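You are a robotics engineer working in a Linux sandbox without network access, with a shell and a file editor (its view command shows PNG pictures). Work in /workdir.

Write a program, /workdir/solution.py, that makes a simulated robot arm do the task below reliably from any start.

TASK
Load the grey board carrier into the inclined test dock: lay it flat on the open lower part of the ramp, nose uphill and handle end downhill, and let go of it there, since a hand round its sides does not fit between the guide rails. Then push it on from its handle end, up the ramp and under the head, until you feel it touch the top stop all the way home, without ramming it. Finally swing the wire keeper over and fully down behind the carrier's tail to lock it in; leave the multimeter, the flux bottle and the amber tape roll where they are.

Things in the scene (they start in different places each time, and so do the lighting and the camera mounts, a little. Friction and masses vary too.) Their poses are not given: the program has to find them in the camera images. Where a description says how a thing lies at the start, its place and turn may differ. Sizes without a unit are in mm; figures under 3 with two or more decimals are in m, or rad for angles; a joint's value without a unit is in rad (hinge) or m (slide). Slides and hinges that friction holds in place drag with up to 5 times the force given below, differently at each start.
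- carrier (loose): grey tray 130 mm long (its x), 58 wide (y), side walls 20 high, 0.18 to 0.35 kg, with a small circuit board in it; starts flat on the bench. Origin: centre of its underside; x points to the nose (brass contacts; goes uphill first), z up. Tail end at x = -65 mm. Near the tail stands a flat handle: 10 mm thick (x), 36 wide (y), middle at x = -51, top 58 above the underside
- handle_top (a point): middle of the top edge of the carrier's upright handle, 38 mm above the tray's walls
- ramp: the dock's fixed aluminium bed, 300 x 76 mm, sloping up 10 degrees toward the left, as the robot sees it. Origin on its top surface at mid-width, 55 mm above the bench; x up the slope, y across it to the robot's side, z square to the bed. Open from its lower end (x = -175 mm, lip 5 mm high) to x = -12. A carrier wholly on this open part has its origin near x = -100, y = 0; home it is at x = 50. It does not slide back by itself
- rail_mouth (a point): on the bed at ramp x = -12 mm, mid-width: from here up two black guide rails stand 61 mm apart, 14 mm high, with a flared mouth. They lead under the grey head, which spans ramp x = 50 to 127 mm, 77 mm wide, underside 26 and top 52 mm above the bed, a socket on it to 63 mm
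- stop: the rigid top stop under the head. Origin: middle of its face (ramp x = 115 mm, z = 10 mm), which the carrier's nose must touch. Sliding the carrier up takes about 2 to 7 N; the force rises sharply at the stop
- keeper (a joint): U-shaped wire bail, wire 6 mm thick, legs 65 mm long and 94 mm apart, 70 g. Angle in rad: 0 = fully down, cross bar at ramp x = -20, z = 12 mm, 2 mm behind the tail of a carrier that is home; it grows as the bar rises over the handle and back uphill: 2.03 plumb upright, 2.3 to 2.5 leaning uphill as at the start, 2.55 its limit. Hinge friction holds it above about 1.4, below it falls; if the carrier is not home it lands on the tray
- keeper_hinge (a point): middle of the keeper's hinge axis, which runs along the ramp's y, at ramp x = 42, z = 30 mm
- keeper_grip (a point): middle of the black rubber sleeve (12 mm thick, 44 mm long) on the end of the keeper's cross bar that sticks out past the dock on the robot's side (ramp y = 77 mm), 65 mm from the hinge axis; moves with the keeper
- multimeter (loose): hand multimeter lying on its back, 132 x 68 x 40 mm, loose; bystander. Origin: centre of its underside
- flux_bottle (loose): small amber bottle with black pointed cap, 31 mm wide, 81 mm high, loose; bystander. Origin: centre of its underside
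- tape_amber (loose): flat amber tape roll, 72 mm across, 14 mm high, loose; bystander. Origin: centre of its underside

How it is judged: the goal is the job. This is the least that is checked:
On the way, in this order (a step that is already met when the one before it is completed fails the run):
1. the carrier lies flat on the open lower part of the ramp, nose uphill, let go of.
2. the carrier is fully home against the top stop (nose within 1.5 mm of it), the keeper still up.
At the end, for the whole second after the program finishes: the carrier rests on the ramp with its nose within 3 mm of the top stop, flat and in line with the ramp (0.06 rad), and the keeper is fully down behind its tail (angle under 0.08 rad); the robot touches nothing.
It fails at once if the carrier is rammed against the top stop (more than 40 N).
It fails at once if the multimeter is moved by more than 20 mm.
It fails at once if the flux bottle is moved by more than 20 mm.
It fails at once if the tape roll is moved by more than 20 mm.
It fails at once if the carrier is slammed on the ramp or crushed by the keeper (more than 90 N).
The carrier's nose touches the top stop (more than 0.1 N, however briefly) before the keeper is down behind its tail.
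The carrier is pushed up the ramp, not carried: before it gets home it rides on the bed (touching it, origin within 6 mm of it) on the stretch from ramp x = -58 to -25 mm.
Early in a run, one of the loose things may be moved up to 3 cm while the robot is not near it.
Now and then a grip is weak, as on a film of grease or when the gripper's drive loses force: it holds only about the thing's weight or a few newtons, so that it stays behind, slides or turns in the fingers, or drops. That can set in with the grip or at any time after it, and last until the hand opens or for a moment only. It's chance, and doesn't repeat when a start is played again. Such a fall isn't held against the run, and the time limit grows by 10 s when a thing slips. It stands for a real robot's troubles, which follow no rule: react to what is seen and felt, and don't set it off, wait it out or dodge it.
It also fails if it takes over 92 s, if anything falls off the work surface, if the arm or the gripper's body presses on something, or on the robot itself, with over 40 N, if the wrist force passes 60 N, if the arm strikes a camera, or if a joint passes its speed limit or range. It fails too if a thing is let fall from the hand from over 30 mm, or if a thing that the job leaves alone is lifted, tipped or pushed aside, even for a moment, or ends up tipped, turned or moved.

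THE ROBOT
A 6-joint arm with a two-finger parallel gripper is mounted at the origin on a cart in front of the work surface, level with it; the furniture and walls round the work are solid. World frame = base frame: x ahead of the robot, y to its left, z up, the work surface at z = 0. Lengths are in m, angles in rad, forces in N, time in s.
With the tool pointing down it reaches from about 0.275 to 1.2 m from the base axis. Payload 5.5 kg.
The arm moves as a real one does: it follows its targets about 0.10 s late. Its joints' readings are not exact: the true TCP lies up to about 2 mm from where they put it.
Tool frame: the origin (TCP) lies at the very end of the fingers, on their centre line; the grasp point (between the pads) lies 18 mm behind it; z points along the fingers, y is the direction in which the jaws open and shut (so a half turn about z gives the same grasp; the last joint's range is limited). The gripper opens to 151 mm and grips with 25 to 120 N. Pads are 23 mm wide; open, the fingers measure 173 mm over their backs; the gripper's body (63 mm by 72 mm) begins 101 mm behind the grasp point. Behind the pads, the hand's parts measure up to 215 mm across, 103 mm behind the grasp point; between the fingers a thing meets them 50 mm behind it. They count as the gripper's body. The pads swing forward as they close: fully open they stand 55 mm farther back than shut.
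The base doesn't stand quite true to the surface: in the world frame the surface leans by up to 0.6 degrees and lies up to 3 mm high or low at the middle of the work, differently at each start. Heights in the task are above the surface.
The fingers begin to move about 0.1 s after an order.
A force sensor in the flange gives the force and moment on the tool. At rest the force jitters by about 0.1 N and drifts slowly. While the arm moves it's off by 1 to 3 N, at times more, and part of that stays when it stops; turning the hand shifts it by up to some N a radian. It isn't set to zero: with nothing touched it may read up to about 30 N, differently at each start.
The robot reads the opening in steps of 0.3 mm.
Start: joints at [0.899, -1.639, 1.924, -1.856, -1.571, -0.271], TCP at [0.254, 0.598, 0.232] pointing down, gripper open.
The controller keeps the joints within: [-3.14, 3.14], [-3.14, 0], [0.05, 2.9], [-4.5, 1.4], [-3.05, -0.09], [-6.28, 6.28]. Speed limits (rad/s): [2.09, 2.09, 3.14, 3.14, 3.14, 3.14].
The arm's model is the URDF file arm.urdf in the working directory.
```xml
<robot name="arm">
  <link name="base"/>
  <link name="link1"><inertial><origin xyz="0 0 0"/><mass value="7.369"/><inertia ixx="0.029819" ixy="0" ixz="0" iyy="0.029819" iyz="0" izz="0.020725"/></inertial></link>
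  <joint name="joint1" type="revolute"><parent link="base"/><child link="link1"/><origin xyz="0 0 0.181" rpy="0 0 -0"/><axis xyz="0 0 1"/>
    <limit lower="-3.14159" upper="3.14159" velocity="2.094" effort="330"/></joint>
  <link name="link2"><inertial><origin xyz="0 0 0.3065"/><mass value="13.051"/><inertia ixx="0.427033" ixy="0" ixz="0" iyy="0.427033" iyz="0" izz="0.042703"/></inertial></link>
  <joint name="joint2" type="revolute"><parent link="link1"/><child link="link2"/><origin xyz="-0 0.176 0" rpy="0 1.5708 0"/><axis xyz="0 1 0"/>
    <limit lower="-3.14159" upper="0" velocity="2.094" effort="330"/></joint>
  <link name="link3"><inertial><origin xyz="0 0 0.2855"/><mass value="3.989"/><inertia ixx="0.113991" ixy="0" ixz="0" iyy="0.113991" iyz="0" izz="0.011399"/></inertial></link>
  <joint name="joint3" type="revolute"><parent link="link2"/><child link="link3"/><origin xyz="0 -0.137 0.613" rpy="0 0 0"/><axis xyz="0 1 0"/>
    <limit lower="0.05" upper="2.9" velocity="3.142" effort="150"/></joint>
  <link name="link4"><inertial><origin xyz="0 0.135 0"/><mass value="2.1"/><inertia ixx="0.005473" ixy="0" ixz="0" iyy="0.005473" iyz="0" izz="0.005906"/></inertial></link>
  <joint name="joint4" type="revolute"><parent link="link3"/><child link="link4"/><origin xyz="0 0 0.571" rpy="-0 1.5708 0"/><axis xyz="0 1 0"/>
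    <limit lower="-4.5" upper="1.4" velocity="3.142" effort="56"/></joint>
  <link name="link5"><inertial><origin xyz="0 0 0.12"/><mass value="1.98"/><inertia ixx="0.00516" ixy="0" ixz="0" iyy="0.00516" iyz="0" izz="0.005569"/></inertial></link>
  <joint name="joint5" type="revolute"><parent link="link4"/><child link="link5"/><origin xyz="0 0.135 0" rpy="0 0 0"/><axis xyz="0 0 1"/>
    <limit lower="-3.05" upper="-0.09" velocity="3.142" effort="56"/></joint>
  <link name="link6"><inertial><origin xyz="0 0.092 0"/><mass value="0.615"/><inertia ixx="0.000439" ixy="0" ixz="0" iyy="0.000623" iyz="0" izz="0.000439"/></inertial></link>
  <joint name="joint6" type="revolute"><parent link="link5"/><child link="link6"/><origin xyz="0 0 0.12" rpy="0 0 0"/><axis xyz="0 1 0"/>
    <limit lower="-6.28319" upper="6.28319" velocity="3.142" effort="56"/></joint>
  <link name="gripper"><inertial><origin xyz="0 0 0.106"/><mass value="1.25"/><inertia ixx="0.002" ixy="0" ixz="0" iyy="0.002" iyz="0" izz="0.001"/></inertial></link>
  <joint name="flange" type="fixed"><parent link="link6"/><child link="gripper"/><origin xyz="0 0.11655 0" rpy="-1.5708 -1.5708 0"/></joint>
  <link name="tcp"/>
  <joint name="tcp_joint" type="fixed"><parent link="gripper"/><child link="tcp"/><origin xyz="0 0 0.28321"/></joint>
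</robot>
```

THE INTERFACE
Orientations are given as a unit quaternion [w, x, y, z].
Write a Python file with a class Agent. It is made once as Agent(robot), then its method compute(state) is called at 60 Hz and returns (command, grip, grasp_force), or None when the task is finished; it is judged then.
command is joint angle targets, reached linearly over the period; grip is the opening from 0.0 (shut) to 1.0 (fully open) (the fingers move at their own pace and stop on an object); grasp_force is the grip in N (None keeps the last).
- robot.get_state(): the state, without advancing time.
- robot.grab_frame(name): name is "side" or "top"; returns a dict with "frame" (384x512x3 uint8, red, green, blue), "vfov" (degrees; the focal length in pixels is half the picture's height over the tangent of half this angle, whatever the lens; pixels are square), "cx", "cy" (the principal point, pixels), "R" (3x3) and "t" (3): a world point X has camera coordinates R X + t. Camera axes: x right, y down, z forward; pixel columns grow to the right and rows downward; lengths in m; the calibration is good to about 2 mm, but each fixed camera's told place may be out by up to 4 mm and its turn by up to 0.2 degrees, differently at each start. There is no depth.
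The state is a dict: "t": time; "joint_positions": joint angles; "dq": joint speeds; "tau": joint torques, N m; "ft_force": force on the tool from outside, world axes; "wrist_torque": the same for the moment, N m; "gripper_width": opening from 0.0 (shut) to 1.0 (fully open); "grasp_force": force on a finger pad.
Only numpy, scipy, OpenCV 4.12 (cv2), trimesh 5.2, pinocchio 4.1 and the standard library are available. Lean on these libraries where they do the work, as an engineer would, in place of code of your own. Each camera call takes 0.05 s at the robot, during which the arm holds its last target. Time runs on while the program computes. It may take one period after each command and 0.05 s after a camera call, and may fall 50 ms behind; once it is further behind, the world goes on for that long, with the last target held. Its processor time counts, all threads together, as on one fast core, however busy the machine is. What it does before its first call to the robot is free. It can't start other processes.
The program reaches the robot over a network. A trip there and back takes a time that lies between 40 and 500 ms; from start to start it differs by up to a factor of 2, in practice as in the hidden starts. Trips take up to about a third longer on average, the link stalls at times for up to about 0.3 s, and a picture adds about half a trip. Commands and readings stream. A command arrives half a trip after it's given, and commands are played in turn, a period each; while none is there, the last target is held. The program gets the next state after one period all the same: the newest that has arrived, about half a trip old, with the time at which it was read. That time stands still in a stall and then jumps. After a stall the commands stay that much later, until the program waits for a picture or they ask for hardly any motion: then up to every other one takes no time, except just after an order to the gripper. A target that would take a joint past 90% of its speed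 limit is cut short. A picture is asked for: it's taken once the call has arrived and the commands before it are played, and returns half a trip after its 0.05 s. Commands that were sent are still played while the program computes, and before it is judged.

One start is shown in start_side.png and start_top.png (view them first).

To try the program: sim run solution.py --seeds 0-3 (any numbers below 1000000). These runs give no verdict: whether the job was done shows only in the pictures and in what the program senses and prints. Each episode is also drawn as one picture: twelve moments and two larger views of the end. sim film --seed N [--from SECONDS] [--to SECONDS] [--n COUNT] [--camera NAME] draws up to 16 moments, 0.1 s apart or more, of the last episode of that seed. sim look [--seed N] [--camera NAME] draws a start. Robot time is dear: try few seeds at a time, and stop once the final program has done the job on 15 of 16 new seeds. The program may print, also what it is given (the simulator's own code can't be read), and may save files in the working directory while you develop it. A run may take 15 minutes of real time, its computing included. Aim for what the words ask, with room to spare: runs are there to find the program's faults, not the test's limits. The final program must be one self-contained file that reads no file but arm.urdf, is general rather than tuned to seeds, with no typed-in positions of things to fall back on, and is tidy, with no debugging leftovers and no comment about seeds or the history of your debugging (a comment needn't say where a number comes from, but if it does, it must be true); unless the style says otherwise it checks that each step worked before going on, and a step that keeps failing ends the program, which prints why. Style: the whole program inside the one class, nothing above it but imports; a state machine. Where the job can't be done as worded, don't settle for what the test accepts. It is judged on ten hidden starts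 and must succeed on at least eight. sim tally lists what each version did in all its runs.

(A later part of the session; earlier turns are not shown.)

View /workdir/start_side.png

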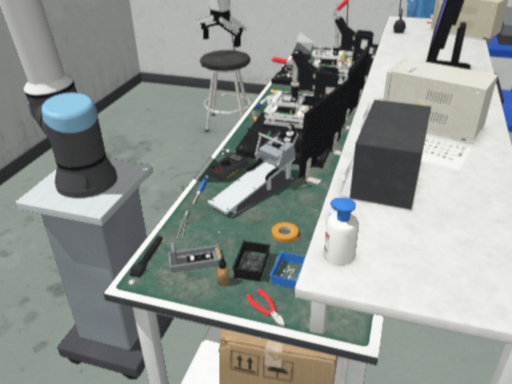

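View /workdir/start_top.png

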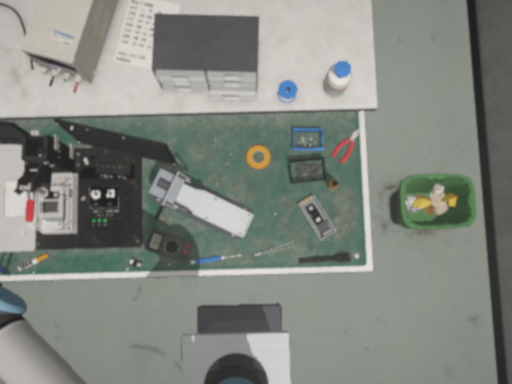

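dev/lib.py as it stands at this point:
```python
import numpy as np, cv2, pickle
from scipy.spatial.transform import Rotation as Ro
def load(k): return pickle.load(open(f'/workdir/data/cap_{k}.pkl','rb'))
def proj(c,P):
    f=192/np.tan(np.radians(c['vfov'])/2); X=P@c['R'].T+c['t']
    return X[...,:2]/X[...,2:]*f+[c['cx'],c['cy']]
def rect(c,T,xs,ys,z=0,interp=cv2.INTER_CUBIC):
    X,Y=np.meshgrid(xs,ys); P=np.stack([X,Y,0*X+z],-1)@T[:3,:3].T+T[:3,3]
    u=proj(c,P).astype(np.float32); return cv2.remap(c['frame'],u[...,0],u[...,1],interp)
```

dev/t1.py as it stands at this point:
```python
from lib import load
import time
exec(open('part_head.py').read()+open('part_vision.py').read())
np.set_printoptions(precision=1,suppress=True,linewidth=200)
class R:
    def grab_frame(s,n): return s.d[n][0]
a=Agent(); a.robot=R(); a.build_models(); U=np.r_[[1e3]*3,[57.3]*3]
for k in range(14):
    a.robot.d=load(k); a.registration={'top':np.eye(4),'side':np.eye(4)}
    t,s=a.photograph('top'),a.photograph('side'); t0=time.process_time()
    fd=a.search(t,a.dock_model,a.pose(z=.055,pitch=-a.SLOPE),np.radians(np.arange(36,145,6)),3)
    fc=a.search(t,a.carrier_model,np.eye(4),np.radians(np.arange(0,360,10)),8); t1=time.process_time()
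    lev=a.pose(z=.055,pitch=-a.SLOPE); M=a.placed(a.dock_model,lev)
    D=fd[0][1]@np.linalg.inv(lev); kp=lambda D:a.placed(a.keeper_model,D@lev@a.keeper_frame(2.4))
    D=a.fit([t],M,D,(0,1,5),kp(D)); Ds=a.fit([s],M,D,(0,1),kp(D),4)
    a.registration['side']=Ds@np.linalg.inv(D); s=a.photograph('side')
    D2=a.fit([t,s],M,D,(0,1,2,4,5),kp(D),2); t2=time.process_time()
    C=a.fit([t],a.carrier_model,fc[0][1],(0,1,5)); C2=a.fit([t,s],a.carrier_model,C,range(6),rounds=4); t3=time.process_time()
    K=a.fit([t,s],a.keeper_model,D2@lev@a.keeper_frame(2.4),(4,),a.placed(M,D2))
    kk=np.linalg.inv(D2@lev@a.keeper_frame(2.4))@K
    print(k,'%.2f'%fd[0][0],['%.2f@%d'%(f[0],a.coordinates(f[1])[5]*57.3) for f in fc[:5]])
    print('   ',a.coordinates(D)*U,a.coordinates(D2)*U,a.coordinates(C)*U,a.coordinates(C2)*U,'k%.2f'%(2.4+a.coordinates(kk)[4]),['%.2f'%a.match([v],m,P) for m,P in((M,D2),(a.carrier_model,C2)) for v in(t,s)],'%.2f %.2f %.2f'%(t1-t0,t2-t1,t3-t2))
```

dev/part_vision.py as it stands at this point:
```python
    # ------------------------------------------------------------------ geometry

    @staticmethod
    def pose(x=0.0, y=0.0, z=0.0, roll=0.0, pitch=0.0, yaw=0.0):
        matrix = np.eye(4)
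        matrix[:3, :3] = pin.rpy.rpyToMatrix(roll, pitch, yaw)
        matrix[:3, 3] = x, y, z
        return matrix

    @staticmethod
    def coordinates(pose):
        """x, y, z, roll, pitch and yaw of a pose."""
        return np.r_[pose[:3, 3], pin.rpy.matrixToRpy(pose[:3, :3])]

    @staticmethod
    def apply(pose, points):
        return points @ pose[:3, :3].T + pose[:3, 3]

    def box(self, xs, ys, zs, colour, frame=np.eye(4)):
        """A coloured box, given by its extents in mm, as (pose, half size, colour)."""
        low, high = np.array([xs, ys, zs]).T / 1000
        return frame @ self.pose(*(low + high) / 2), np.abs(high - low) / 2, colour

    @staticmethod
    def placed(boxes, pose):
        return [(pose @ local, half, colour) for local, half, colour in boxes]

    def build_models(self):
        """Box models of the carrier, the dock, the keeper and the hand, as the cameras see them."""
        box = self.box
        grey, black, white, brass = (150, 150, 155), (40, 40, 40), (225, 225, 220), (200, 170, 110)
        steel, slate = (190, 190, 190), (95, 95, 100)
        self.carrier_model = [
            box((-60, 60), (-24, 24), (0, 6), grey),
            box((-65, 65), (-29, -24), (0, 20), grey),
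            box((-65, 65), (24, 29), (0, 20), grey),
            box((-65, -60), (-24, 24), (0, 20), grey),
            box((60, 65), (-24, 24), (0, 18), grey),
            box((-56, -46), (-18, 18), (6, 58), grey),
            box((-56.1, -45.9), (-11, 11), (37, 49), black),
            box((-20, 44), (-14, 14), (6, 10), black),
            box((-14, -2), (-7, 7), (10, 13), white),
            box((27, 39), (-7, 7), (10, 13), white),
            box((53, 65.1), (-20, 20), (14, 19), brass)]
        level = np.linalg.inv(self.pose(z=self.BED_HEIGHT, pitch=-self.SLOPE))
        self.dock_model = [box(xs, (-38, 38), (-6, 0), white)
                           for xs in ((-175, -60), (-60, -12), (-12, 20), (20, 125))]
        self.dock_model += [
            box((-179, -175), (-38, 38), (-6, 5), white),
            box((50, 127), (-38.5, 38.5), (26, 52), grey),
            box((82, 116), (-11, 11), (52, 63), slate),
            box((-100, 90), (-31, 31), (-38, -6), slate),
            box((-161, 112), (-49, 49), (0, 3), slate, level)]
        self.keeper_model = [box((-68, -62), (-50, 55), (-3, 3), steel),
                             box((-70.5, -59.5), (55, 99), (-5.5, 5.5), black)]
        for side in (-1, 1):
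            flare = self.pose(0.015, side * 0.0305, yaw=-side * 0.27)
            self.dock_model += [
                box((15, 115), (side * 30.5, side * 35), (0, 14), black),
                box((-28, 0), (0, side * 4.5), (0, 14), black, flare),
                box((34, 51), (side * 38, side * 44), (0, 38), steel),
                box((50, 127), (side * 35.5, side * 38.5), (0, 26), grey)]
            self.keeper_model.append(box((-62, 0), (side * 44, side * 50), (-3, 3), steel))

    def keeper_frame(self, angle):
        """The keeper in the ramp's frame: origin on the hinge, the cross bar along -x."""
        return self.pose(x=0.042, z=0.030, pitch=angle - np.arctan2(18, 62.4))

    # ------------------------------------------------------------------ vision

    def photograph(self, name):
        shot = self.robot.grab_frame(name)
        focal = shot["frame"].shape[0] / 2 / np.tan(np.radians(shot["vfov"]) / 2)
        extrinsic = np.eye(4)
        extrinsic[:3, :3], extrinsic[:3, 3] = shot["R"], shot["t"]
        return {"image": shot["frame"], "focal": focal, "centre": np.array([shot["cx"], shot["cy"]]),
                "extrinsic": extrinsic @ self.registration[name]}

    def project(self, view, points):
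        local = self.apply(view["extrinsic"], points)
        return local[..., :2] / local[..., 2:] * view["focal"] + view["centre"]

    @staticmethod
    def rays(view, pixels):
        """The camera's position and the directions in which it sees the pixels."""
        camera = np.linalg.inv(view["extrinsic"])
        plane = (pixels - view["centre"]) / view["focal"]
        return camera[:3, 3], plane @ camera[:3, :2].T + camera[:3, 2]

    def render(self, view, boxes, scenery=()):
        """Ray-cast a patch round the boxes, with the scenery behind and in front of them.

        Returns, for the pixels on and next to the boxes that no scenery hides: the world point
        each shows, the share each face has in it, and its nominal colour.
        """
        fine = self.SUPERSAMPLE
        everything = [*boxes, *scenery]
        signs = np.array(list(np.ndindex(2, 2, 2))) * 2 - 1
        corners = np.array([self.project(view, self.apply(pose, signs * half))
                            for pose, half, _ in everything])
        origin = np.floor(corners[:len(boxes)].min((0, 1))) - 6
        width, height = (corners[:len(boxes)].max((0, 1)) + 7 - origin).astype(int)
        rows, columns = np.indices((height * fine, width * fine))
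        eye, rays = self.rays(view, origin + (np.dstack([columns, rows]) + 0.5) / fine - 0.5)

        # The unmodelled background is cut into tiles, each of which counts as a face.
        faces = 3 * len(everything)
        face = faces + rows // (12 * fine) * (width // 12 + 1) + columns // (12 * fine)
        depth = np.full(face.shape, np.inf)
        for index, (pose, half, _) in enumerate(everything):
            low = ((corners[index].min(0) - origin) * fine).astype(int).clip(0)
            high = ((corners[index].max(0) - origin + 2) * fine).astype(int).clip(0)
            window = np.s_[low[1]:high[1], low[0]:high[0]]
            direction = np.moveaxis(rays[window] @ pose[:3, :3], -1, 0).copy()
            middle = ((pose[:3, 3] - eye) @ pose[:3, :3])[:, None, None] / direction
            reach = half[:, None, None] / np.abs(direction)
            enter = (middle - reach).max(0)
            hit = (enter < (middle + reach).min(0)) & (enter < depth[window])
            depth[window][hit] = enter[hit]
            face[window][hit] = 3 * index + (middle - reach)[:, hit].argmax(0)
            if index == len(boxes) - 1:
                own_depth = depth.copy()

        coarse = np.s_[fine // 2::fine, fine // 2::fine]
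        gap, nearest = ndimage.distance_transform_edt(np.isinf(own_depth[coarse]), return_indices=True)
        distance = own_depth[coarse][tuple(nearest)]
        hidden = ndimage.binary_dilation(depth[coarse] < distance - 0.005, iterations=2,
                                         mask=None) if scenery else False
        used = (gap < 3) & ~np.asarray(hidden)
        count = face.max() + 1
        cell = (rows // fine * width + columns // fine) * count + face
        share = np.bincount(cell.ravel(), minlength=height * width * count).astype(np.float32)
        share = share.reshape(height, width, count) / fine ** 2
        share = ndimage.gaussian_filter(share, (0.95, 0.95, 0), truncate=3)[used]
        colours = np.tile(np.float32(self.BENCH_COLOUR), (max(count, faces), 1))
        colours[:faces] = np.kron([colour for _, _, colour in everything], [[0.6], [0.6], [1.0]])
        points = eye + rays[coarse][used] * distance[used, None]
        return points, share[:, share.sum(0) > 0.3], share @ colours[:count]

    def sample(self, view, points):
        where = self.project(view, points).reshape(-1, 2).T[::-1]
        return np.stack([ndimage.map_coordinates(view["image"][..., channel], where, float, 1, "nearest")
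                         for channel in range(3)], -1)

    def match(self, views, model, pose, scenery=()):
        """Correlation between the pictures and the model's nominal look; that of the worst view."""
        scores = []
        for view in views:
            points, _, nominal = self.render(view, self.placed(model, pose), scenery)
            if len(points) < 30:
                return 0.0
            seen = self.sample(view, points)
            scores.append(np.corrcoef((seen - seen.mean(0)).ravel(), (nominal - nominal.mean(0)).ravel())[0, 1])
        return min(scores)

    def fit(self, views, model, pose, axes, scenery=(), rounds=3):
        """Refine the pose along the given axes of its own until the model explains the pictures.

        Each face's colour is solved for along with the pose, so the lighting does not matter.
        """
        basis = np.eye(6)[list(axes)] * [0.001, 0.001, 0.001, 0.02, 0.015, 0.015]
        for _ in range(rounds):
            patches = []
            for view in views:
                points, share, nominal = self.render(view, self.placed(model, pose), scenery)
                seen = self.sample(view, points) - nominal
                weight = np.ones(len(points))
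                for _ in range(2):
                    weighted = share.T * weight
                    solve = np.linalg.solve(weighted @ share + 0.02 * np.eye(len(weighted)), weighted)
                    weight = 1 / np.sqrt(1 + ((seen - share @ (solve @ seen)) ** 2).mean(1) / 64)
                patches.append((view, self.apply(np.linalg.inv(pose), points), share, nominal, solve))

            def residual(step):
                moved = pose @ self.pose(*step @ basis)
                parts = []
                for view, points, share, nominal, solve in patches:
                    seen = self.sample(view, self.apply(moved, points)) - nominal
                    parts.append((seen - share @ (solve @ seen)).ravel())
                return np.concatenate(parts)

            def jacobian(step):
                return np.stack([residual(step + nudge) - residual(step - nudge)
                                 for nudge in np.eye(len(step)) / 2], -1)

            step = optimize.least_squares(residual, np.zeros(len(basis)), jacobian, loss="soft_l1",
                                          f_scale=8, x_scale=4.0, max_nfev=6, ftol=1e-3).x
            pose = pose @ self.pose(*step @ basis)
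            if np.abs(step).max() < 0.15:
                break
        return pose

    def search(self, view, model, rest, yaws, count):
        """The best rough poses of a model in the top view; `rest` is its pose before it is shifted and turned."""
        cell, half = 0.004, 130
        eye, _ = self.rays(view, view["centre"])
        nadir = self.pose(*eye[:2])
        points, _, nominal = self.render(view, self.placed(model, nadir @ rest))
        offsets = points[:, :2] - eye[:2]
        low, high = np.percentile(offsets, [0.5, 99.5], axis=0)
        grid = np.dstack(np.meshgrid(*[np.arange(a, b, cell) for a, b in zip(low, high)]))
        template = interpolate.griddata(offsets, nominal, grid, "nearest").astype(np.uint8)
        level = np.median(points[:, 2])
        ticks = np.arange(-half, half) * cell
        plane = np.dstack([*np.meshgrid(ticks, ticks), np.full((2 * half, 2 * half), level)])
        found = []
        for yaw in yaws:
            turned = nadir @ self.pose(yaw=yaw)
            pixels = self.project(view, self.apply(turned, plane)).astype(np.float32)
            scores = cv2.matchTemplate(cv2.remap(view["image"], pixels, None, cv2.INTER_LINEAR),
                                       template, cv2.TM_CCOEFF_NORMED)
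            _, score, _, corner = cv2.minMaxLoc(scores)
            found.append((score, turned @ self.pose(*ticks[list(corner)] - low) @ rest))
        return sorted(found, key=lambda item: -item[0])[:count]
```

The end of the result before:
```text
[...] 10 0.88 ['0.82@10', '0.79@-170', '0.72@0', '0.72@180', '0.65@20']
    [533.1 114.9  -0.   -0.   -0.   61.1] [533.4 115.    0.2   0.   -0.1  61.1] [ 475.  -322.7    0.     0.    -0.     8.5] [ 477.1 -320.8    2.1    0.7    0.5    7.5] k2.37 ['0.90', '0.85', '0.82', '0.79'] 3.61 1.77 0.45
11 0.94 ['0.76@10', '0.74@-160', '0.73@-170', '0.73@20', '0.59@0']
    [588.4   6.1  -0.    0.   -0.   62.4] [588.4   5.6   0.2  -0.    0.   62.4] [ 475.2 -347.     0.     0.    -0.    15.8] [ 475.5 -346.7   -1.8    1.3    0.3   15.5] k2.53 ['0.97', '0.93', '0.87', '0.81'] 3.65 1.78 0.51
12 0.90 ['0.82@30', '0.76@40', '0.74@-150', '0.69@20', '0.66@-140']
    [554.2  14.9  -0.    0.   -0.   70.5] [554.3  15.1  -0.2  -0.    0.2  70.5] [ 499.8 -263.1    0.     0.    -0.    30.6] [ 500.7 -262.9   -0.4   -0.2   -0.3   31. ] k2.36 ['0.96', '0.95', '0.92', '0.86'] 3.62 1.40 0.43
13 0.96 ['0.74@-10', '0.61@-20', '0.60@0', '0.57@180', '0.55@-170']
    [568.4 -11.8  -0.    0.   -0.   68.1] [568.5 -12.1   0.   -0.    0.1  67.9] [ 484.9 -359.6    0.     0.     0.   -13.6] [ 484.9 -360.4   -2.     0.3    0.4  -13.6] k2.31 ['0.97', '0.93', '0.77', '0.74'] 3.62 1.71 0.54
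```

```bash
cd /workdir/dev; cat > t2.py <<'E'
from lib import load
import time, cProfile,pstats
exec(open('part_head.py').read()+open('part_vision.py').read())
np.set_printoptions(precision=1,suppress=True,linewidth=200)
class R:
    def grab_frame(s,n): return s.d[n][0]
a=Agent(); a.robot=R(); a.build_models(); U=np.r_[[1e3]*3,[57.3]*3]
pr=cProfile.Profile(); pr.enable()
for k in (0,8,9,5):
    a.robot.d=load(k); a.registration={'top':np.eye(4),'side':np.eye(4)}
    t,s=a.photograph('top'),a.photograph('side')
    fd=a.search(t,a.dock_model,a.pose(z=.055,pitch=-a.SLOPE),np.radians(np.arange(56,95,6)),3)
    lev=a.pose(z=.055,pitch=-a.SLOPE); M=a.placed(a.dock_model,lev)
    D=fd[0][1]@np.linalg.inv(lev); kp=lambda D:a.placed(a.keeper_model,D@lev@a.keeper_frame(2.4))
    print(k,a.coordinates(D)*U)
    for v in (t,s):
      for dx in (-.007,.007):
        E=D@a.pose(dx,dx/2); o=[]
        for i in range(6): E=a.fit([v],M,E,(0,1,5),kp(E),1); o.append((a.coordinates(np.linalg.inv(D)@E)*U)[[0,1,5]])
        print('  ',*o)
pr.disable(); pstats.Stats(pr).sort_stats('tottime').print_stats(10)
E
export OMP_NUM_THREADS=1 OPENBLAS_NUM_THREADS=1; python t2.py
```

```text
0 [560.6  57.6  -0.   -0.   -0.   80. ]
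   [-4.6  2.   2.7] [-3.5  2.5  3. ] [-1.9  2.1  2.7] [-3.6  2.4  3. ] [-2.   2.1  2.7] [-3.8  2.4  2.9]
   [3.6 2.5 2.8] [2.2 2.5 2.8] [3.3 2.2 2.7] [2.  2.6 2.9] [3.2 2.3 2.7] [1.9 2.6 2.9]
   [1.2 2.5 0.1] [7.  9.  2.5] [ 8.8 10.7  3. ] [11.3 10.7  3. ] [ 8.2 10.6  3. ] [10.8 10.6  3. ]
   [8.3 9.  2.4] [ 9.8 10.8  3. ] [ 7.  10.5  3. ] [ 9.7 10.5  3. ] [ 7.  10.4  3. ] [ 9.7 10.5  3. ]
8 [549.8 -16.1  -0.   -0.   -0.   74. ]
   [-3.7  2.8  2.9] [-2.5  2.7  2.9] [-3.8  2.7  2.9] [-2.6  2.6  2.8] [-3.8  2.8  2.9] [-2.6  2.6  2.8]
   [-1.1  2.7  2.8] [-2.9  2.8  2.9] [-3.8  2.5  2.8] [-2.8  2.9  3. ] [-3.7  2.5  2.8] [-2.8  2.9  3. ]
   [-8.3 -1.3  2.5] [-10.1  -1.3   2.6] [-7.8 -1.2  2.6] [-9.7 -1.3  2.6] [-7.7 -1.2  2.6] [-9.6 -1.2  2.6]
   [-5.2 -1.   2.5] [-8.1 -1.2  2.5] [-10.   -1.2   2.6] [-7.8 -1.2  2.6] [-9.7 -1.2  2.6] [-7.6 -1.2  2.6]
9 [552.   71.2  -0.   -0.   -0.   74. ]
   [-5.8  2.4  2.8] [-4.1  2.3  2.8] [-2.8  2.5  2.8] [-1.4  2.3  2.7] [-2.9  2.5  2.8] [-1.5  2.4  2.8]
   [0.1 2.4 2.7] [-1.7  2.7  2.8] [-2.8  2.2  2.7] [-1.5  2.5  2.8] [-3.   2.5  2.8] [-1.6  2.3  2.7]
   [-3.8  5.8  0.2] [-4.2 12.5  2.2] [-3.7 13.5  2.6] [-6.1 12.9  2.6] [-3.7 12.9  2.6] [-6.  12.7  2.5]
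   [ 5.7 10.3  0.9] [ 1.2 13.8  2.6] [-3.  13.   2.6] [-5.6 12.7  2.5] [-3.3 12.9  2.5] [-5.7 12.7  2.5]
5 [550.3  51.3  -0.   -0.   -0.   62. ]
   [-7.3  3.8  2.9] [-5.6  3.8  2.9] [-7.   4.1  3. ] [-5.5  3.9  2.9] [-6.9  4.1  3. ] [-5.4  3.9  2.9]
   [2.  4.3 3. ] [-4.5  3.8  2.8] [-6.2  4.1  3. ] [-5.   4.   2.9] [-6.5  4.1  3. ] [-5.1  4.   2.9]
   [-4.4  3.6  2.6] [-4.   4.9  3. ] [-4.8  3.7  2.7] [-3.5  4.7  3.1] [-5.5  4.1  3. ] [-3.4  4.5  3. ]
   [-2.1  4.5  2.9] [-4.6  4.   2.9] [-2.8  4.6  2.9] [-5.   4.1  2.9] [-3.1  4.5  2.9] [-5.2  4.   2.9]
         542633 function calls (542265 primitive calls) in 13.438 seconds

   Ordered by: internal time
   List reduced from 362 to 10 due to restriction <10>

   ncalls  tottime  percall  cumtime  percall filename:lineno(function)
     3580    2.897    0.001    5.659    0.002 <string>:187(residual)
    11028    1.696    0.000    1.696    0.000 {built-in method scipy.ndimage._nd_image.geometric_transform}
      200    1.230    0.006    1.230    0.006 {built-in method scipy.ndimage._nd_image.correlate1d}
      100    1.225    0.012    3.417    0.034 <string>:103(render)
       28    1.142    0.041    1.142    0.041 {matchTemplate}
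       96    0.661    0.007   12.030    0.125 <string>:169(fit)
    11576    0.537    0.000    0.537    0.000 <string>:28(apply)
     5788    0.311    0.000    0.567    0.000 <string>:92(project)
      104    0.224    0.002    0.231    0.002 <string>:96(rays)
```

```bash
cd /workdir/dev; python - <<'E'
s=open('part_vision.py').read()
s=s.replace('''        return {"image": shot["frame"], "focal"''','''        smooth = cv2.resize(shot["frame"].astype(np.float32), None, fx=3, fy=3, interpolation=cv2.INTER_CUBIC)
        return {"image": shot["frame"], "smooth": smooth, "focal"''')
a=s.index('        where = self.project(view, points).reshape');b=s.index('    def match')
s=s[:a]+'''        """The colours that the picture shows at a list of world points."""
        pixels = self.project(view, points).astype(np.float32)
        return cv2.remap(view["smooth"], pixels[None] * 3 + 1, None, cv2.INTER_LINEAR,
                         borderMode=cv2.BORDER_REPLICATE)[0]

'''+s[b:]
s=s.replace('loss="soft_l1"','loss="cauchy"').replace('f_scale=8','f_scale=12')
s=s.replace("weight = np.ones(len(points))","weight = np.ones(len(points), np.float32)")
s=s.replace('''solve = np.linalg.solve(weighted @ share + 0.02 * np.eye(len(weighted)), weighted)
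                    weight = 1 / np.sqrt(1 + ((seen - share @ (solve @ seen)) ** 2).mean(1) / 64)''','''solve = np.linalg.inv(weighted @ share + 0.02 * np.eye(len(weighted), dtype=np.float32)) @ weighted
                    weight = 1 / (1 + ((seen - share @ (solve @ seen)) ** 2).mean(1) / 144)''').replace('for _ in range(2):\n                    weighted','for _ in range(3):\n                    weighted')
s=s.replace("share = ndimage.gaussian_filter(share, (0.95, 0.95, 0), truncate=3)[used]","share = cv2.GaussianBlur(share, (7, 7), 0.95)[used]")
s=s.replace("return np.concatenate(parts)","return np.concatenate(parts, dtype=float)")
s=s.replace("((-175, -60), (-60, -12), (-12, 20), (20, 125))","((-175, -12), (-12, 30), (30, 125))")
s=s.replace("cell, half = 0.004, 130","cell, half = 0.005, 90")
open('part_vision.py','w').write(s)
E
export OMP_NUM_THREADS=1 OPENBLAS_NUM_THREADS=1; python t2.py; python t1.py
```

```text
0 [562.1  60.3  -0.   -0.   -0.   80. ]
   [-5.7  2.6  2.5] [-1.3  3.3  2.7] [-0.6  3.3  2.8] [-0.4  3.4  2.8] [-0.4  3.4  2.8] [-0.4  3.4  2.8]
   [0.2 3.4 2.7] [-0.3  3.4  2.8] [-0.4  3.4  2.8] [-0.4  3.4  2.8] [-0.4  3.4  2.8] [-0.4  3.4  2.8]
   [-2.5 -1.5 -0.2] [1.8 0.8 0.1] [2.7 2.4 0.7] [3.6 3.5 1. ] [3.8 5.7 1.7] [4.  9.4 2.4]
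   [6.  5.1 0.6] [5.4 8.  1.6] [ 4.8 10.7  2.7] [ 4.7 11.1  2.9] [ 4.3 11.1  2.9] [ 4.9 11.3  3. ]
8 [550.7 -13.2  -0.   -0.   -0.   74. ]
   [-5.9  2.7  2.8] [-5.8  2.7  2.9] [-5.7  2.7  2.9] [-5.7  2.7  2.9] [-5.6  2.6  2.9] [-5.6  2.6  2.9]
   [1.1 2.9 2.8] [-4.1  2.5  2.8] [-4.7  2.7  2.9] [-4.9  2.7  2.9] [-5.   2.7  2.9] [-5.1  2.7  2.9]
   [-11.   -1.3   2.4] [-11.1  -1.1   2.5] [-11.1  -1.    2.5] [-11.1  -1.    2.5] [-11.1  -1.    2.5] [-11.1  -1.    2.5]
   [0.4 0.6 2.5] [-6.9 -0.7  2.5] [-11.3  -1.1   2.5] [-11.   -1.    2.5] [-11.1  -1.    2.5] [-11.1  -1.    2.5]
9 [550.4  72.7  -0.   -0.   -0.   74. ]
   [-6.5  0.2  2.8] [-6.   0.2  2.8] [-5.2  0.3  2.8] [-3.3  0.4  2.8] [-1.5  0.5  2.8] [-1.6  0.4  2.8]
   [3.  0.3 2.6] [-0.8  0.3  2.7] [-1.4  0.5  2.7] [-1.6  0.4  2.8] [-1.6  0.4  2.8] [-1.6  0.4  2.8]
   [-5.5 -0.3 -0.3] [-5.8  4.8  1.9] [-5.4  9.2  2.9] [-5.4 10.7  2.4] [-5.3 10.9  2.5] [-5.3 10.9  2.5]
   [5.8 5.5 1.1] [4.  8.7 2.6] [ 1.5 11.7  2.6] [-2.8 11.2  2.4] [-4.2 11.1  2.5] [-5.1 11.   2.5]
5 [549.4  49.6  -0.   -0.   -0.   62. ]
   [-8.1  3.2  2.7] [-6.8  3.8  3. ] [-4.7  4.1  3. ] [-3.7  4.   3. ] [-3.1  4.   3. ] [-3.  4.  3.]
   [4.  4.3 2.9] [-0.6  4.1  2.9] [-2.4  3.9  3. ] [-2.8  4.   3. ] [-2.9  4.   3. ] [-2.9  4.   3. ]
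   [-2.9  2.   2.1] [-2.   4.4  2.9] [-1.6  4.6  2.9] [-2.   4.5  2.9] [-1.6  4.6  2.9] [-2.   4.5  2.9]
   [1.6 4.7 2.7] [-0.8  4.9  3. ] [-1.6  4.6  3. ] [-1.9  4.5  2.9] [-1.7  4.6  2.9] [-1.9  4.5  2.9]
         315799 function calls (315431 primitive calls) in 6.380 seconds

   Ordered by: internal time
   List reduced from 349 to 10 due to restriction <10>

   ncalls  tottime  percall  cumtime  percall filename:lineno(function)
      100    1.227    0.012    2.314    0.023 <string>:104(render)
     3086    0.670    0.000    1.616    0.001 <string>:189(residual)
       28    0.577    0.021    0.577    0.021 {matchTemplate}
       96    0.496    0.005    5.201    0.054 <string>:171(fit)
    10388    0.479    0.000    0.479    0.000 <string>:28(apply)
        8    0.420    0.052    0.420    0.052 {resize}
     5194    0.257    0.000    0.491    0.000 <string>:93(project)
      104    0.220    0.002    0.226    0.002 <string>:97(rays)
      100    0.215    0.002    0.215    0.002 {GaussianBlur}
     3210    0.202    0.000    0.202    0.000 {remap}


0 0.89 ['0.80@0', '0.77@180', '0.65@-10', '0.58@-170', '0.58@10']
    [558.7  60.4  -0.    0.   -0.   82.8] [558.6  60.7   0.2  -0.   -0.2  82.8] [ 488.1 -360.8    0.     0.     0.    -2.6] [ 488.4 -361.4   -3.9    0.3    0.7   -2. ] k2.35 ['0.93', '0.92', '0.92', '0.89'] 1.27 0.81 0.17
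1 0.90 ['0.65@-10', '0.60@-20', '0.58@0', '0.58@160', '0.55@170']
    [519.9  98.   -0.    0.   -0.   81.6] [519.9  97.1  -0.3   0.    0.5  81.5] [ 468.9 -352.     0.     0.     0.   -15.9] [ 469.1 -351.5    1.9   -0.4    0.4  -16.1] k2.43 ['0.97', '0.93', '0.73', '0.73'] 1.27 0.41 0.18
2 0.83 ['0.80@-20', '0.74@-30', '0.73@160', '0.69@150', '0.68@-10']
    [552.8  25.3  -0.    0.   -0.   64.7] [552.9  26.    0.4  -0.   -0.5  64.8] [ 494.4 -276.8    0.     0.     0.   -19.9] [ 495.7 -276.8   -2.3   -1.2   -0.6  -19.9] k2.35 ['0.87', '0.90', '0.89', '0.82'] 1.28 0.54 0.24
3 0.91 ['0.81@-20', '0.77@-10', '0.74@160', '0.67@-30', '0.66@170']
    [563.6  -0.1  -0.    0.   -0.   71.4] [563.5  -0.8   0.1   0.   -0.   71.4] [ 446.7 -307.5    0.     0.     0.   -17.6] [ 447.5 -307.1    1.1   -0.3   -0.6  -17.8] k2.29 ['0.95', '0.93', '0.89', '0.83'] 1.26 0.65 0.13
4 0.92 ['0.86@30', '0.77@20', '0.76@-150', '0.69@-160', '0.68@40']
    [540.   45.3  -0.   -0.   -0.   60.8] [540.3  45.7   0.2  -0.   -0.4  60.7] [ 472.7 -225.3    0.     0.    -0.    26.9] [ 473.5 -225.2   -4.1    0.7   -0.5   26.9] k2.38 ['0.96', '0.94', '0.90', '0.85'] 1.31 0.62 0.17
5 0.91 ['0.74@-170', '0.69@180', '0.62@10', '0.61@0', '0.59@160']
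    [544.5  49.2  -0.    0.   -0.   65. ] [544.5  48.9   0.1  -0.   -0.   65. ] [ 510.2 -361.1    0.     0.     0.  -170.7] [ 510.3 -361.6   -2.7   -0.1   -0.7 -170.5] k2.34 ['0.95', '0.94', '0.68', '0.57'] 1.26 0.55 0.11
6 0.90 ['0.83@10', '0.75@20', '0.70@0', '0.69@-170', '0.61@-160']
    [563.3  22.7  -0.    0.   -0.   65.3] [563.6  22.1  -0.1   0.    0.4  65.2] [ 500.2 -285.     0.     0.    -0.    10.7] [ 500.1 -285.    -0.4    0.1    0.9   10.8] k2.38 ['0.95', '0.94', '0.92', '0.91'] 1.27 0.55 0.09
7 0.94 ['0.82@20', '0.78@-160', '0.73@10', '0.70@30', '0.66@-170']
    [547.2  55.7  -0.    0.   -0.   68. ] [547.4  55.9   0.1   0.   -0.2  67.9] [ 489.8 -285.7    0.     0.    -0.    18. ] [ 490.3 -285.7   -2.5    0.3   -0.    18. ] k2.43 ['0.96', '0.93', '0.93', '0.86'] 1.27 0.56 0.12
8 0.91 ['0.82@-10', '0.80@0', '0.69@170', '0.68@-20', '0.67@180']
    [546.7 -17.3  -0.    0.   -0.   76.9] [546.8 -17.4  -0.1  -0.    0.3  76.8] [ 510.4 -345.     0.     0.     0.    -7.7] [ 511.8 -344.2    1.9   -0.2    0.1   -7.9] k2.43 ['0.96', '0.93', '0.90', '0.90'] 1.30 0.52 0.25
9 0.91 ['0.82@20', '0.72@-160', '0.67@10', '0.66@30', '0.65@-170']
    [549.6  71.3  -0.    0.   -0.   76.8] [549.7  71.3  -0.2  -0.    0.2  76.7] [ 517.8 -328.9    0.     0.    -0.    19.5] [ 519.8 -328.    -0.7    0.8    0.5   19.7] k2.35 ['0.95', '0.94', '0.86', '0.89'] 1.29 0.48 0.22
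10 0.88 ['0.81@10', '0.78@-170', '0.72@180', '0.70@0', '0.64@20']
    [532.9 115.   -0.   -0.   -0.   61.3] [532.9 115.1   0.1  -0.   -0.1  61.3] [ 474.8 -322.6    0.     0.    -0.     7.8] [ 475.9 -322.1    0.6   -0.6    0.4    7.8] k2.37 ['0.90', '0.85', '0.86', '0.78'] 1.28 0.47 0.22
11 0.95 ['0.77@10', '0.76@-160', '0.73@-170', '0.72@20', '0.58@170']
    [588.5   5.6  -0.    0.   -0.   62.4] [588.6   5.6  -0.   -0.    0.1  62.4] [ 475.1 -346.8    0.     0.    -0.    15.8] [ 475.1 -347.1   -3.1    1.     0.3   15.7] k2.49 ['0.97', '0.93', '0.87', '0.82'] 1.29 0.50 0.15
12 0.89 ['0.86@30', '0.76@-150', '0.73@40', '0.71@20', '0.64@180']
    [554.4  15.3  -0.    0.   -0.   70.5] [554.4  15.2  -0.    0.    0.1  70.5] [ 499.9 -263.1    0.     0.    -0.    31. ] [ 501.3 -262.2    0.    -0.3   -0.3   31.1] k2.36 ['0.96', '0.95', '0.90', '0.87'] 1.27 0.38 0.16
13 0.94 ['0.72@-10', '0.62@-20', '0.61@170', '0.60@0', '0.59@180']
    [568.4 -12.   -0.    0.   -0.   68. ] [568.5 -12.2   0.1  -0.    0.1  67.9] [ 485.1 -359.9    0.     0.     0.   -13.6] [ 485.1 -360.3   -2.1    0.2    0.2  -13.7] k2.32 ['0.97', '0.93', '0.76', '0.76'] 1.26 0.57 0.12
```

```bash
cd /workdir/dev; cp part_vision.py pv_cauchy.py; sed -i 's/loss="cauchy"/loss="soft_l1"/; s/f_scale=12/f_scale=6/; s|weight = 1 / (1 + ((seen - share @ (solve @ seen)) \*\* 2).mean(1) / 144)|weight = (1 + ((seen - share @ (solve @ seen)) ** 2).mean(1) / 36) ** -0.5|' part_vision.py
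export OMP_NUM_THREADS=1 OPENBLAS_NUM_THREADS=1; python t2.py | head -20; sed -i 's/kp(D)); Ds/kp(D),6); Ds/; s/kp(D),4)/kp(D),6)/' t1.py; python t1.py | grep '^  '; sed 's/part_vision/pv_cauchy/' t1.py | python - | grep '^  '
```

```text
0 [562.1  60.3  -0.   -0.   -0.   80. ]
   [-5.1  2.9  2.6] [-0.9  3.4  2.8] [-0.5  3.4  2.8] [-0.4  3.4  2.8] [-0.4  3.4  2.8] [-0.4  3.4  2.8]
   [-0.1  3.4  2.7] [-0.3  3.4  2.8] [-0.4  3.4  2.8] [-0.4  3.4  2.8] [-0.4  3.4  2.8] [-0.4  3.4  2.8]
   [-0.1  0.7  0.1] [2.8 5.5 1.8] [ 3.8 10.4  2.7] [ 4.4 11.   2.9] [ 4.7 11.3  2.9] [ 5.4 11.4  2.9]
   [5.2 8.5 1.8] [ 4.7 11.1  2.8] [ 4.6 11.3  2.9] [ 5.2 11.4  3. ] [ 4.4 11.3  2.9] [ 5.2 11.4  2.9]
8 [550.7 -13.2  -0.   -0.   -0.   74. ]
   [-5.8  2.8  2.9] [-5.5  2.7  2.9] [-5.5  2.7  2.9] [-5.5  2.7  2.9] [-5.5  2.7  2.9] [-5.5  2.7  2.9]
   [-0.4  3.   2.9] [-4.   2.6  2.8] [-4.6  2.7  2.9] [-4.9  2.7  2.9] [-5.   2.7  2.9] [-5.1  2.7  2.9]
   [-11.   -1.1   2.5] [-11.2  -1.    2.6] [-11.   -0.9   2.6] [-11.   -0.9   2.6] [-11.   -0.9   2.6] [-11.   -0.9   2.6]
   [-3.9 -0.2  2.5] [-10.6  -1.    2.6] [-11.1  -1.    2.6] [-11.1  -0.9   2.6] [-11.1  -0.9   2.6] [-11.1  -0.9   2.6]
9 [550.4  72.7  -0.   -0.   -0.   74. ]
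   [-5.9  0.2  2.8] [-5.2  0.3  2.8] [-3.4  0.4  2.8] [-1.7  0.5  2.8] [-1.7  0.5  2.8] [-1.7  0.5  2.8]
   [1.3 0.3 2.7] [-1.5  0.3  2.7] [-1.6  0.4  2.7] [-1.7  0.4  2.8] [-1.7  0.4  2.8] [-1.7  0.4  2.8]
   [-5.8  5.9  2.1] [-5.2 10.7  2.5] [-5.  11.   2.5] [-5.5 10.9  2.5] [-4.9 11.   2.5] [-5.6 10.9  2.5]
   [3.9 8.7 2. ] [-1.  11.7  2.6] [-4.8 11.   2.5] [-5.4 10.9  2.5] [-4.9 11.   2.5] [-5.5 11.   2.5]
5 [549.4  49.6  -0.   -0.   -0.   62. ]
   [-7.1  3.5  2.9] [-4.4  4.1  3. ] [-3.7  4.   3. ] [-3.3  4.   3. ] [-3.1  4.   3. ] [-3.1  4.   3. ]
   [1.9 4.2 2.9] [-2.1  4.1  3. ] [-2.7  4.   3. ] [-2.9  4.   3. ] [-2.9  4.   3. ] [-3.  4.  3.]
   [-2.2  3.5  2.6] [-1.9  4.4  2.9] [-1.6  4.6  2.9] [-1.8  4.5  2.9] [-1.6  4.6  2.9] [-1.9  4.5  2.9]
   [0.2 4.8 2.9] [-0.9  4.6  2.9] [-1.6  4.5  2.9] [-1.8  4.6  2.9] [-1.8  4.6  2.9] [-1.8  4.6  2.9]
    [558.7  60.4  -0.    0.   -0.   82.8] [558.6  60.6   0.   -0.   -0.2  82.8] [ 488.1 -360.9    0.     0.     0.    -2.4] [ 488.4 -361.5   -4.2    0.3    0.7   -2. ] k2.35 ['0.93', '0.92', '0.92', '0.90'] 1.27 0.85 0.24
    [519.9  98.   -0.    0.   -0.   81.5] [519.8  97.   -0.2   0.    0.6  81.5] [ 468.9 -352.     0.     0.     0.   -15.9] [ 469.2 -351.5    2.    -0.6    0.3  -16.1] k2.45 ['0.97', '0.93', '0.73', '0.73'] 1.28 0.52 0.13
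    [552.7  25.1  -0.    0.   -0.   64.6] [552.7  25.7   0.4  -0.   -0.4  64.8] [ 494.4 -276.8    0.     0.     0.   -20. ] [ 495.6 -276.7   -2.3   -0.5   -0.4  -19.9] k2.35 ['0.88', '0.90', '0.90', '0.82'] 1.27 0.59 0.25
    [563.   -2.   -0.    0.   -0.   71.4] [562.7  -2.6   0.1   0.    0.   71.4] [ 446.7 -307.5    0.     0.     0.   -17.7] [ 446.7 -307.6   -0.3   -0.    -0.5  -17.6] k2.32 ['0.94', '0.93', '0.90', '0.84'] 1.27 0.67 0.12
    [540.1  45.2  -0.   -0.   -0.   60.8] [540.3  45.7   0.2  -0.   -0.4  60.7] [ 472.7 -225.3    0.     0.    -0.    26.8] [ 473.5 -225.2   -4.1    0.8   -0.5   26.9] k2.38 ['0.96', '0.94', '0.90', '0.85'] 1.27 0.53 0.15
    [544.6  49.2  -0.    0.   -0.   65. ] [544.5  48.9   0.1   0.   -0.1  64.9] [ 510.2 -361.1    0.     0.     0.  -170.7] [ 510.4 -361.6   -2.8   -0.1   -1.1 -170.5] k2.32 ['0.95', '0.94', '0.68', '0.58'] 1.26 0.70 0.13
    [563.3  22.7  -0.    0.   -0.   65.2] [563.3  22.3  -0.2   0.    0.4  65.1] [ 500.2 -285.     0.     0.    -0.    10.7] [ 500.  -285.    -0.4    0.2    0.8   10.8] k2.38 ['0.95', '0.94', '0.92', '0.91'] 1.26 0.61 0.09
    [547.2  55.7  -0.    0.   -0.   68. ] [547.4  56.    0.1   0.   -0.2  67.9] [ 489.8 -285.7    0.     0.    -0.    18. ] [ 490.4 -285.8   -2.4    0.5    0.    18.1] k2.43 ['0.96', '0.93', '0.93', '0.86'] 1.26 0.56 0.10
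    [546.7 -17.3  -0.    0.   -0.   76.9] [546.8 -17.3  -0.1  -0.    0.3  76.8] [ 510.4 -345.     0.     0.     0.    -7.7] [ 511.8 -344.2    1.9   -0.2    0.1   -7.9] k2.43 ['0.96', '0.93', '0.90', '0.90'] 1.25 0.45 0.16
    [549.5  71.3  -0.    0.   -0.   76.8] [549.7  71.3  -0.1   0.    0.1  76.7] [ 517.8 -328.9    0.     0.    -0.    19.5] [ 519.6 -328.1   -0.7    0.7    0.7   19.6] k2.35 ['0.95', '0.94', '0.87', '0.89'] 1.25 0.51 0.16
    [532.9 115.1  -0.   -0.   -0.   61.3] [532.8 115.    0.1  -0.    0.   61.3] [ 474.9 -322.7    0.     0.    -0.     7.8] [ 475.9 -321.9    0.9   -0.5    0.4    7.8] k2.37 ['0.90', '0.85', '0.86', '0.78'] 1.27 0.37 0.19
    [588.5   5.6  -0.    0.   -0.   62.4] [588.6   5.7  -0.    0.    0.   62.4] [ 475.2 -346.7    0.     0.    -0.    15.7] [ 475.2 -347.    -3.1    1.     0.2   15.5] k2.48 ['0.97', '0.93', '0.87', '0.83'] 1.24 0.34 0.12
    [554.4  15.3  -0.    0.   -0.   70.5] [554.4  15.3  -0.1   0.    0.1  70.5] [ 499.9 -263.1    0.     0.    -0.    31. ] [ 501.4 -262.2    0.    -0.2   -0.2   31.1] k2.36 ['0.96', '0.95', '0.89', '0.87'] 1.25 0.41 0.15
    [568.4 -11.9  -0.    0.   -0.   68. ] [568.6 -12.    0.1  -0.    0.1  67.9] [ 485.1 -359.9    0.     0.     0.   -13.5] [ 485.3 -360.1   -2.     0.2    0.3  -13.7] k2.33 ['0.97', '0.93', '0.76', '0.76'] 1.25 0.46 0.11
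    [558.7  60.4  -0.    0.   -0.   82.8] [558.6  60.7   0.2  -0.   -0.2  82.8] [ 488.1 -360.8    0.     0.     0.    -2.6] [ 488.4 -361.4   -3.9    0.3    0.7   -2. ] k2.35 ['0.93', '0.92', '0.92', '0.89'] 1.26 0.60 0.16
    [519.9  98.   -0.    0.   -0.   81.6] [519.9  97.1  -0.3   0.    0.5  81.5] [ 468.9 -352.     0.     0.     0.   -15.9] [ 469.1 -351.5    1.9   -0.4    0.4  -16.1] k2.43 ['0.97', '0.93', '0.73', '0.73'] 1.27 0.39 0.16
    [552.8  25.3  -0.    0.   -0.   64.7] [552.9  26.    0.4  -0.   -0.5  64.8] [ 494.4 -276.8    0.     0.     0.   -19.9] [ 495.7 -276.8   -2.3   -1.2   -0.6  -19.9] k2.35 ['0.87', '0.90', '0.89', '0.82'] 1.28 0.58 0.27
    [563.1  -1.5  -0.    0.   -0.   71.4] [563.   -2.3   0.2  -0.   -0.   71.3] [ 446.7 -307.5    0.     0.     0.   -17.6] [ 447.  -307.4    0.1   -0.2   -0.6  -17.6] k2.31 ['0.94', '0.93', '0.90', '0.84'] 1.27 0.75 0.15
    [540.   45.3  -0.   -0.   -0.   60.8] [540.3  45.7   0.2  -0.   -0.4  60.7] [ 472.7 -225.3    0.     0.    -0.    26.9] [ 473.5 -225.2   -4.1    0.7   -0.5   26.9] k2.38 ['0.96', '0.94', '0.90', '0.85'] 1.28 0.66 0.15
    [544.5  49.2  -0.    0.   -0.   65. ] [544.5  48.9   0.1   0.   -0.   65. ] [ 510.2 -361.1    0.     0.     0.  -170.7] [ 510.3 -361.5   -2.8   -0.3   -0.7 -170.4] k2.34 ['0.95', '0.94', '0.68', '0.57'] 1.27 0.74 0.16
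    [563.5  22.7  -0.    0.   -0.   65.3] [563.6  22.5  -0.3  -0.    0.3  65. ] [ 500.2 -285.     0.     0.    -0.    10.7] [ 500.2 -285.    -0.5    0.1    0.9   10.8] k2.38 ['0.95', '0.94', '0.92', '0.91'] 1.28 0.68 0.11
    [547.2  55.7  -0.    0.   -0.   68. ] [547.4  55.9   0.1   0.   -0.2  67.9] [ 489.8 -285.7    0.     0.    -0.    18. ] [ 490.3 -285.7   -2.5    0.3   -0.    18. ] k2.43 ['0.96', '0.93', '0.93', '0.86'] 1.30 0.54 0.12
    [546.7 -17.3  -0.    0.   -0.   76.9] [546.8 -17.4  -0.1  -0.    0.3  76.8] [ 510.4 -345.     0.     0.     0.    -7.7] [ 511.8 -344.2    1.9   -0.2    0.1   -7.9] k2.43 ['0.96', '0.93', '0.90', '0.90'] 1.27 0.49 0.18
    [549.6  71.3  -0.    0.   -0.   76.8] [549.7  71.3  -0.2  -0.    0.1  76.7] [ 517.8 -328.9    0.     0.    -0.    19.5] [ 519.8 -328.    -0.7    0.8    0.5   19.7] k2.35 ['0.95', '0.94', '0.86', '0.89'] 1.27 0.53 0.22
    [532.9 115.   -0.   -0.   -0.   61.3] [532.9 115.1   0.1  -0.   -0.1  61.3] [ 474.8 -322.6    0.     0.    -0.     7.8] [ 475.9 -322.1    0.6   -0.6    0.4    7.8] k2.37 ['0.90', '0.85', '0.86', '0.78'] 1.28 0.49 0.23
    [588.5   5.6  -0.    0.   -0.   62.4] [588.6   5.6  -0.   -0.    0.1  62.4] [ 475.1 -346.8    0.     0.    -0.    15.8] [ 475.1 -347.1   -3.1    1.     0.3   15.7] k2.49 ['0.97', '0.93', '0.87', '0.82'] 1.28 0.47 0.14
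    [554.4  15.3  -0.    0.   -0.   70.5] [554.4  15.2  -0.    0.    0.1  70.5] [ 499.9 -263.1    0.     0.    -0.    31. ] [ 501.3 -262.2    0.    -0.3   -0.3   31.1] k2.36 ['0.96', '0.95', '0.90', '0.87'] 1.26 0.37 0.16
    [568.4 -12.   -0.    0.   -0.   68. ] [568.6 -12.    0.1  -0.    0.1  67.9] [ 485.1 -359.9    0.     0.     0.   -13.6] [ 485.2 -360.2   -2.     0.2    0.3  -13.7] k2.32 ['0.97', '0.93', '0.76', '0.76'] 1.26 0.68 0.12
```

```bash
cd /workdir/dev; cat > exp1.py <<'E'
import numpy as np, pinocchio as pin, pickle
class Agent:
    def __init__(s,robot):
        s.m=pin.buildModelFromUrdf('arm.urdf'); s.d=s.m.createData(); s.f=s.m.getFrameId('tcp'); s.r=robot; s.g=s.run(); s.log=[]; s.grip=1.; s.q=None; s.tag=''
    def fk(s,q): pin.framesForwardKinematics(s.m,s.d,q); return s.d.oMf[s.f].homogeneous.copy()
    def ik(s,T):
        q=s.q.copy()
        for i in range(4):
            e=pin.log6(pin.SE3(np.linalg.inv(s.fk(q))@T)).vector
            q+=np.linalg.solve(pin.computeFrameJacobian(s.m,s.d,q,s.f),e)
        s.q=q; s.T=T
    def move(s,T,dur):
        A=s.T.copy(); w=pin.log3(A[:3,:3].T@T[:3,:3]); n=int(dur*60)
        for i in range(1,n+1):
            u=i/n; u=u**3*(10-15*u+6*u*u); B=np.eye(4); B[:3,:3]=A[:3,:3]@pin.exp3(w*u); B[:3,3]=A[:3,3]+u*(T-A)[:3,3]; s.ik(B); yield
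    def wait(s,t):
        for i in range(int(t*60)): yield
    def run(s):
        print(s.T.round(3))
        T=s.T.copy(); T[2,3]=.28; yield from s.move(T,.6)
        T=np.array([[1,0,0,.47],[0,-1,0,-.24],[0,0,-1,.28],[0,0,0,1.]])
        if T[:3,0]@s.T[:3,0]<0: T[:3,:2]*=-1
        yield from s.move(T,2.5)
        for w,z0 in ((0,.014),(30,.012),(58,.006),(84,.0),(110,-.010)):
            s.grip=w/151; s.tag=f'go{w}'
            if w==0: T=T.copy(); T[2,3]=.03; yield from s.move(T,1.5)
            yield from s.wait(1.0)
            T=T.copy(); T[2,3]=z0; yield from s.move(T,.6); yield from s.wait(.6)
            f0=s.st['ft_force'].copy(); s.tag=f'down{w}'
            while (s.st['ft_force']-f0)[2]<6 and s.T[2,3]>-.04:
                B=s.T.copy(); B[2,3]-=.004/60; s.ik(B); yield
            yield from s.wait(.6); print(w,s.st['gripper_width']*151,s.T[2,3],s.fk(s.st['joint_positions'])[2,3],s.st['ft_force']-f0)
            if w in(30,84): pickle.dump({c:s.r.grab_frame(c) for c in('top','side')}|{'st':s.st},open(f'/workdir/data/hand{w}.pkl','wb'))
            s.tag='up'; T=s.T.copy(); T[2,3]+=.006; yield from s.move(T,.5)
    def compute(s,st):
        s.st=st
        if s.q is None: s.q=st['joint_positions'].copy(); s.T=s.fk(s.q)
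        try: next(s.g)
        except StopIteration: pickle.dump(s.log,open('/workdir/data/exp1.pkl','wb')); return None
        s.log.append((s.tag,st,s.T[:3,3].copy(),s.fk(st['joint_positions'])[:3,3],s.grip))
        return s.q.copy(),s.grip,40.
E
cd ..; sim run dev/exp1.py --seeds 0; python -c "import matplotlib" 
```

```text
seed 0: stopped at 24.07 s: the force at the wrist passed 60 N (24.07 s)
  peaks (forces smoothed over 0.04 s; joint_speed as a share of its limit): {'wrist_N': 60.2, 'joint_speed': 0.82}
  printed:
    [[ 0.39   0.921 -0.     0.254]
     [ 0.921 -0.39  -0.     0.598]
     [-0.     0.    -1.     0.232]
     [ 0.     0.     0.     1.   ]]
    0 0.0 -6.666666666660888e-05 0.000855567276422442 [-18.02365354  14.1619328   44.22143938]
    30 30.011750663129973 -0.0015333333333332865 -0.0005747676853167238 [-18.05429994  13.4028551   45.68820008]
seed 0 drawn, picture: /workdir/pics/film_15_0.png
1 run
Traceback (most recent call last):
  File "<string>", line 1, in <module>
    import matplotlib
ModuleNotFoundError: No module named 'matplotlib'
```

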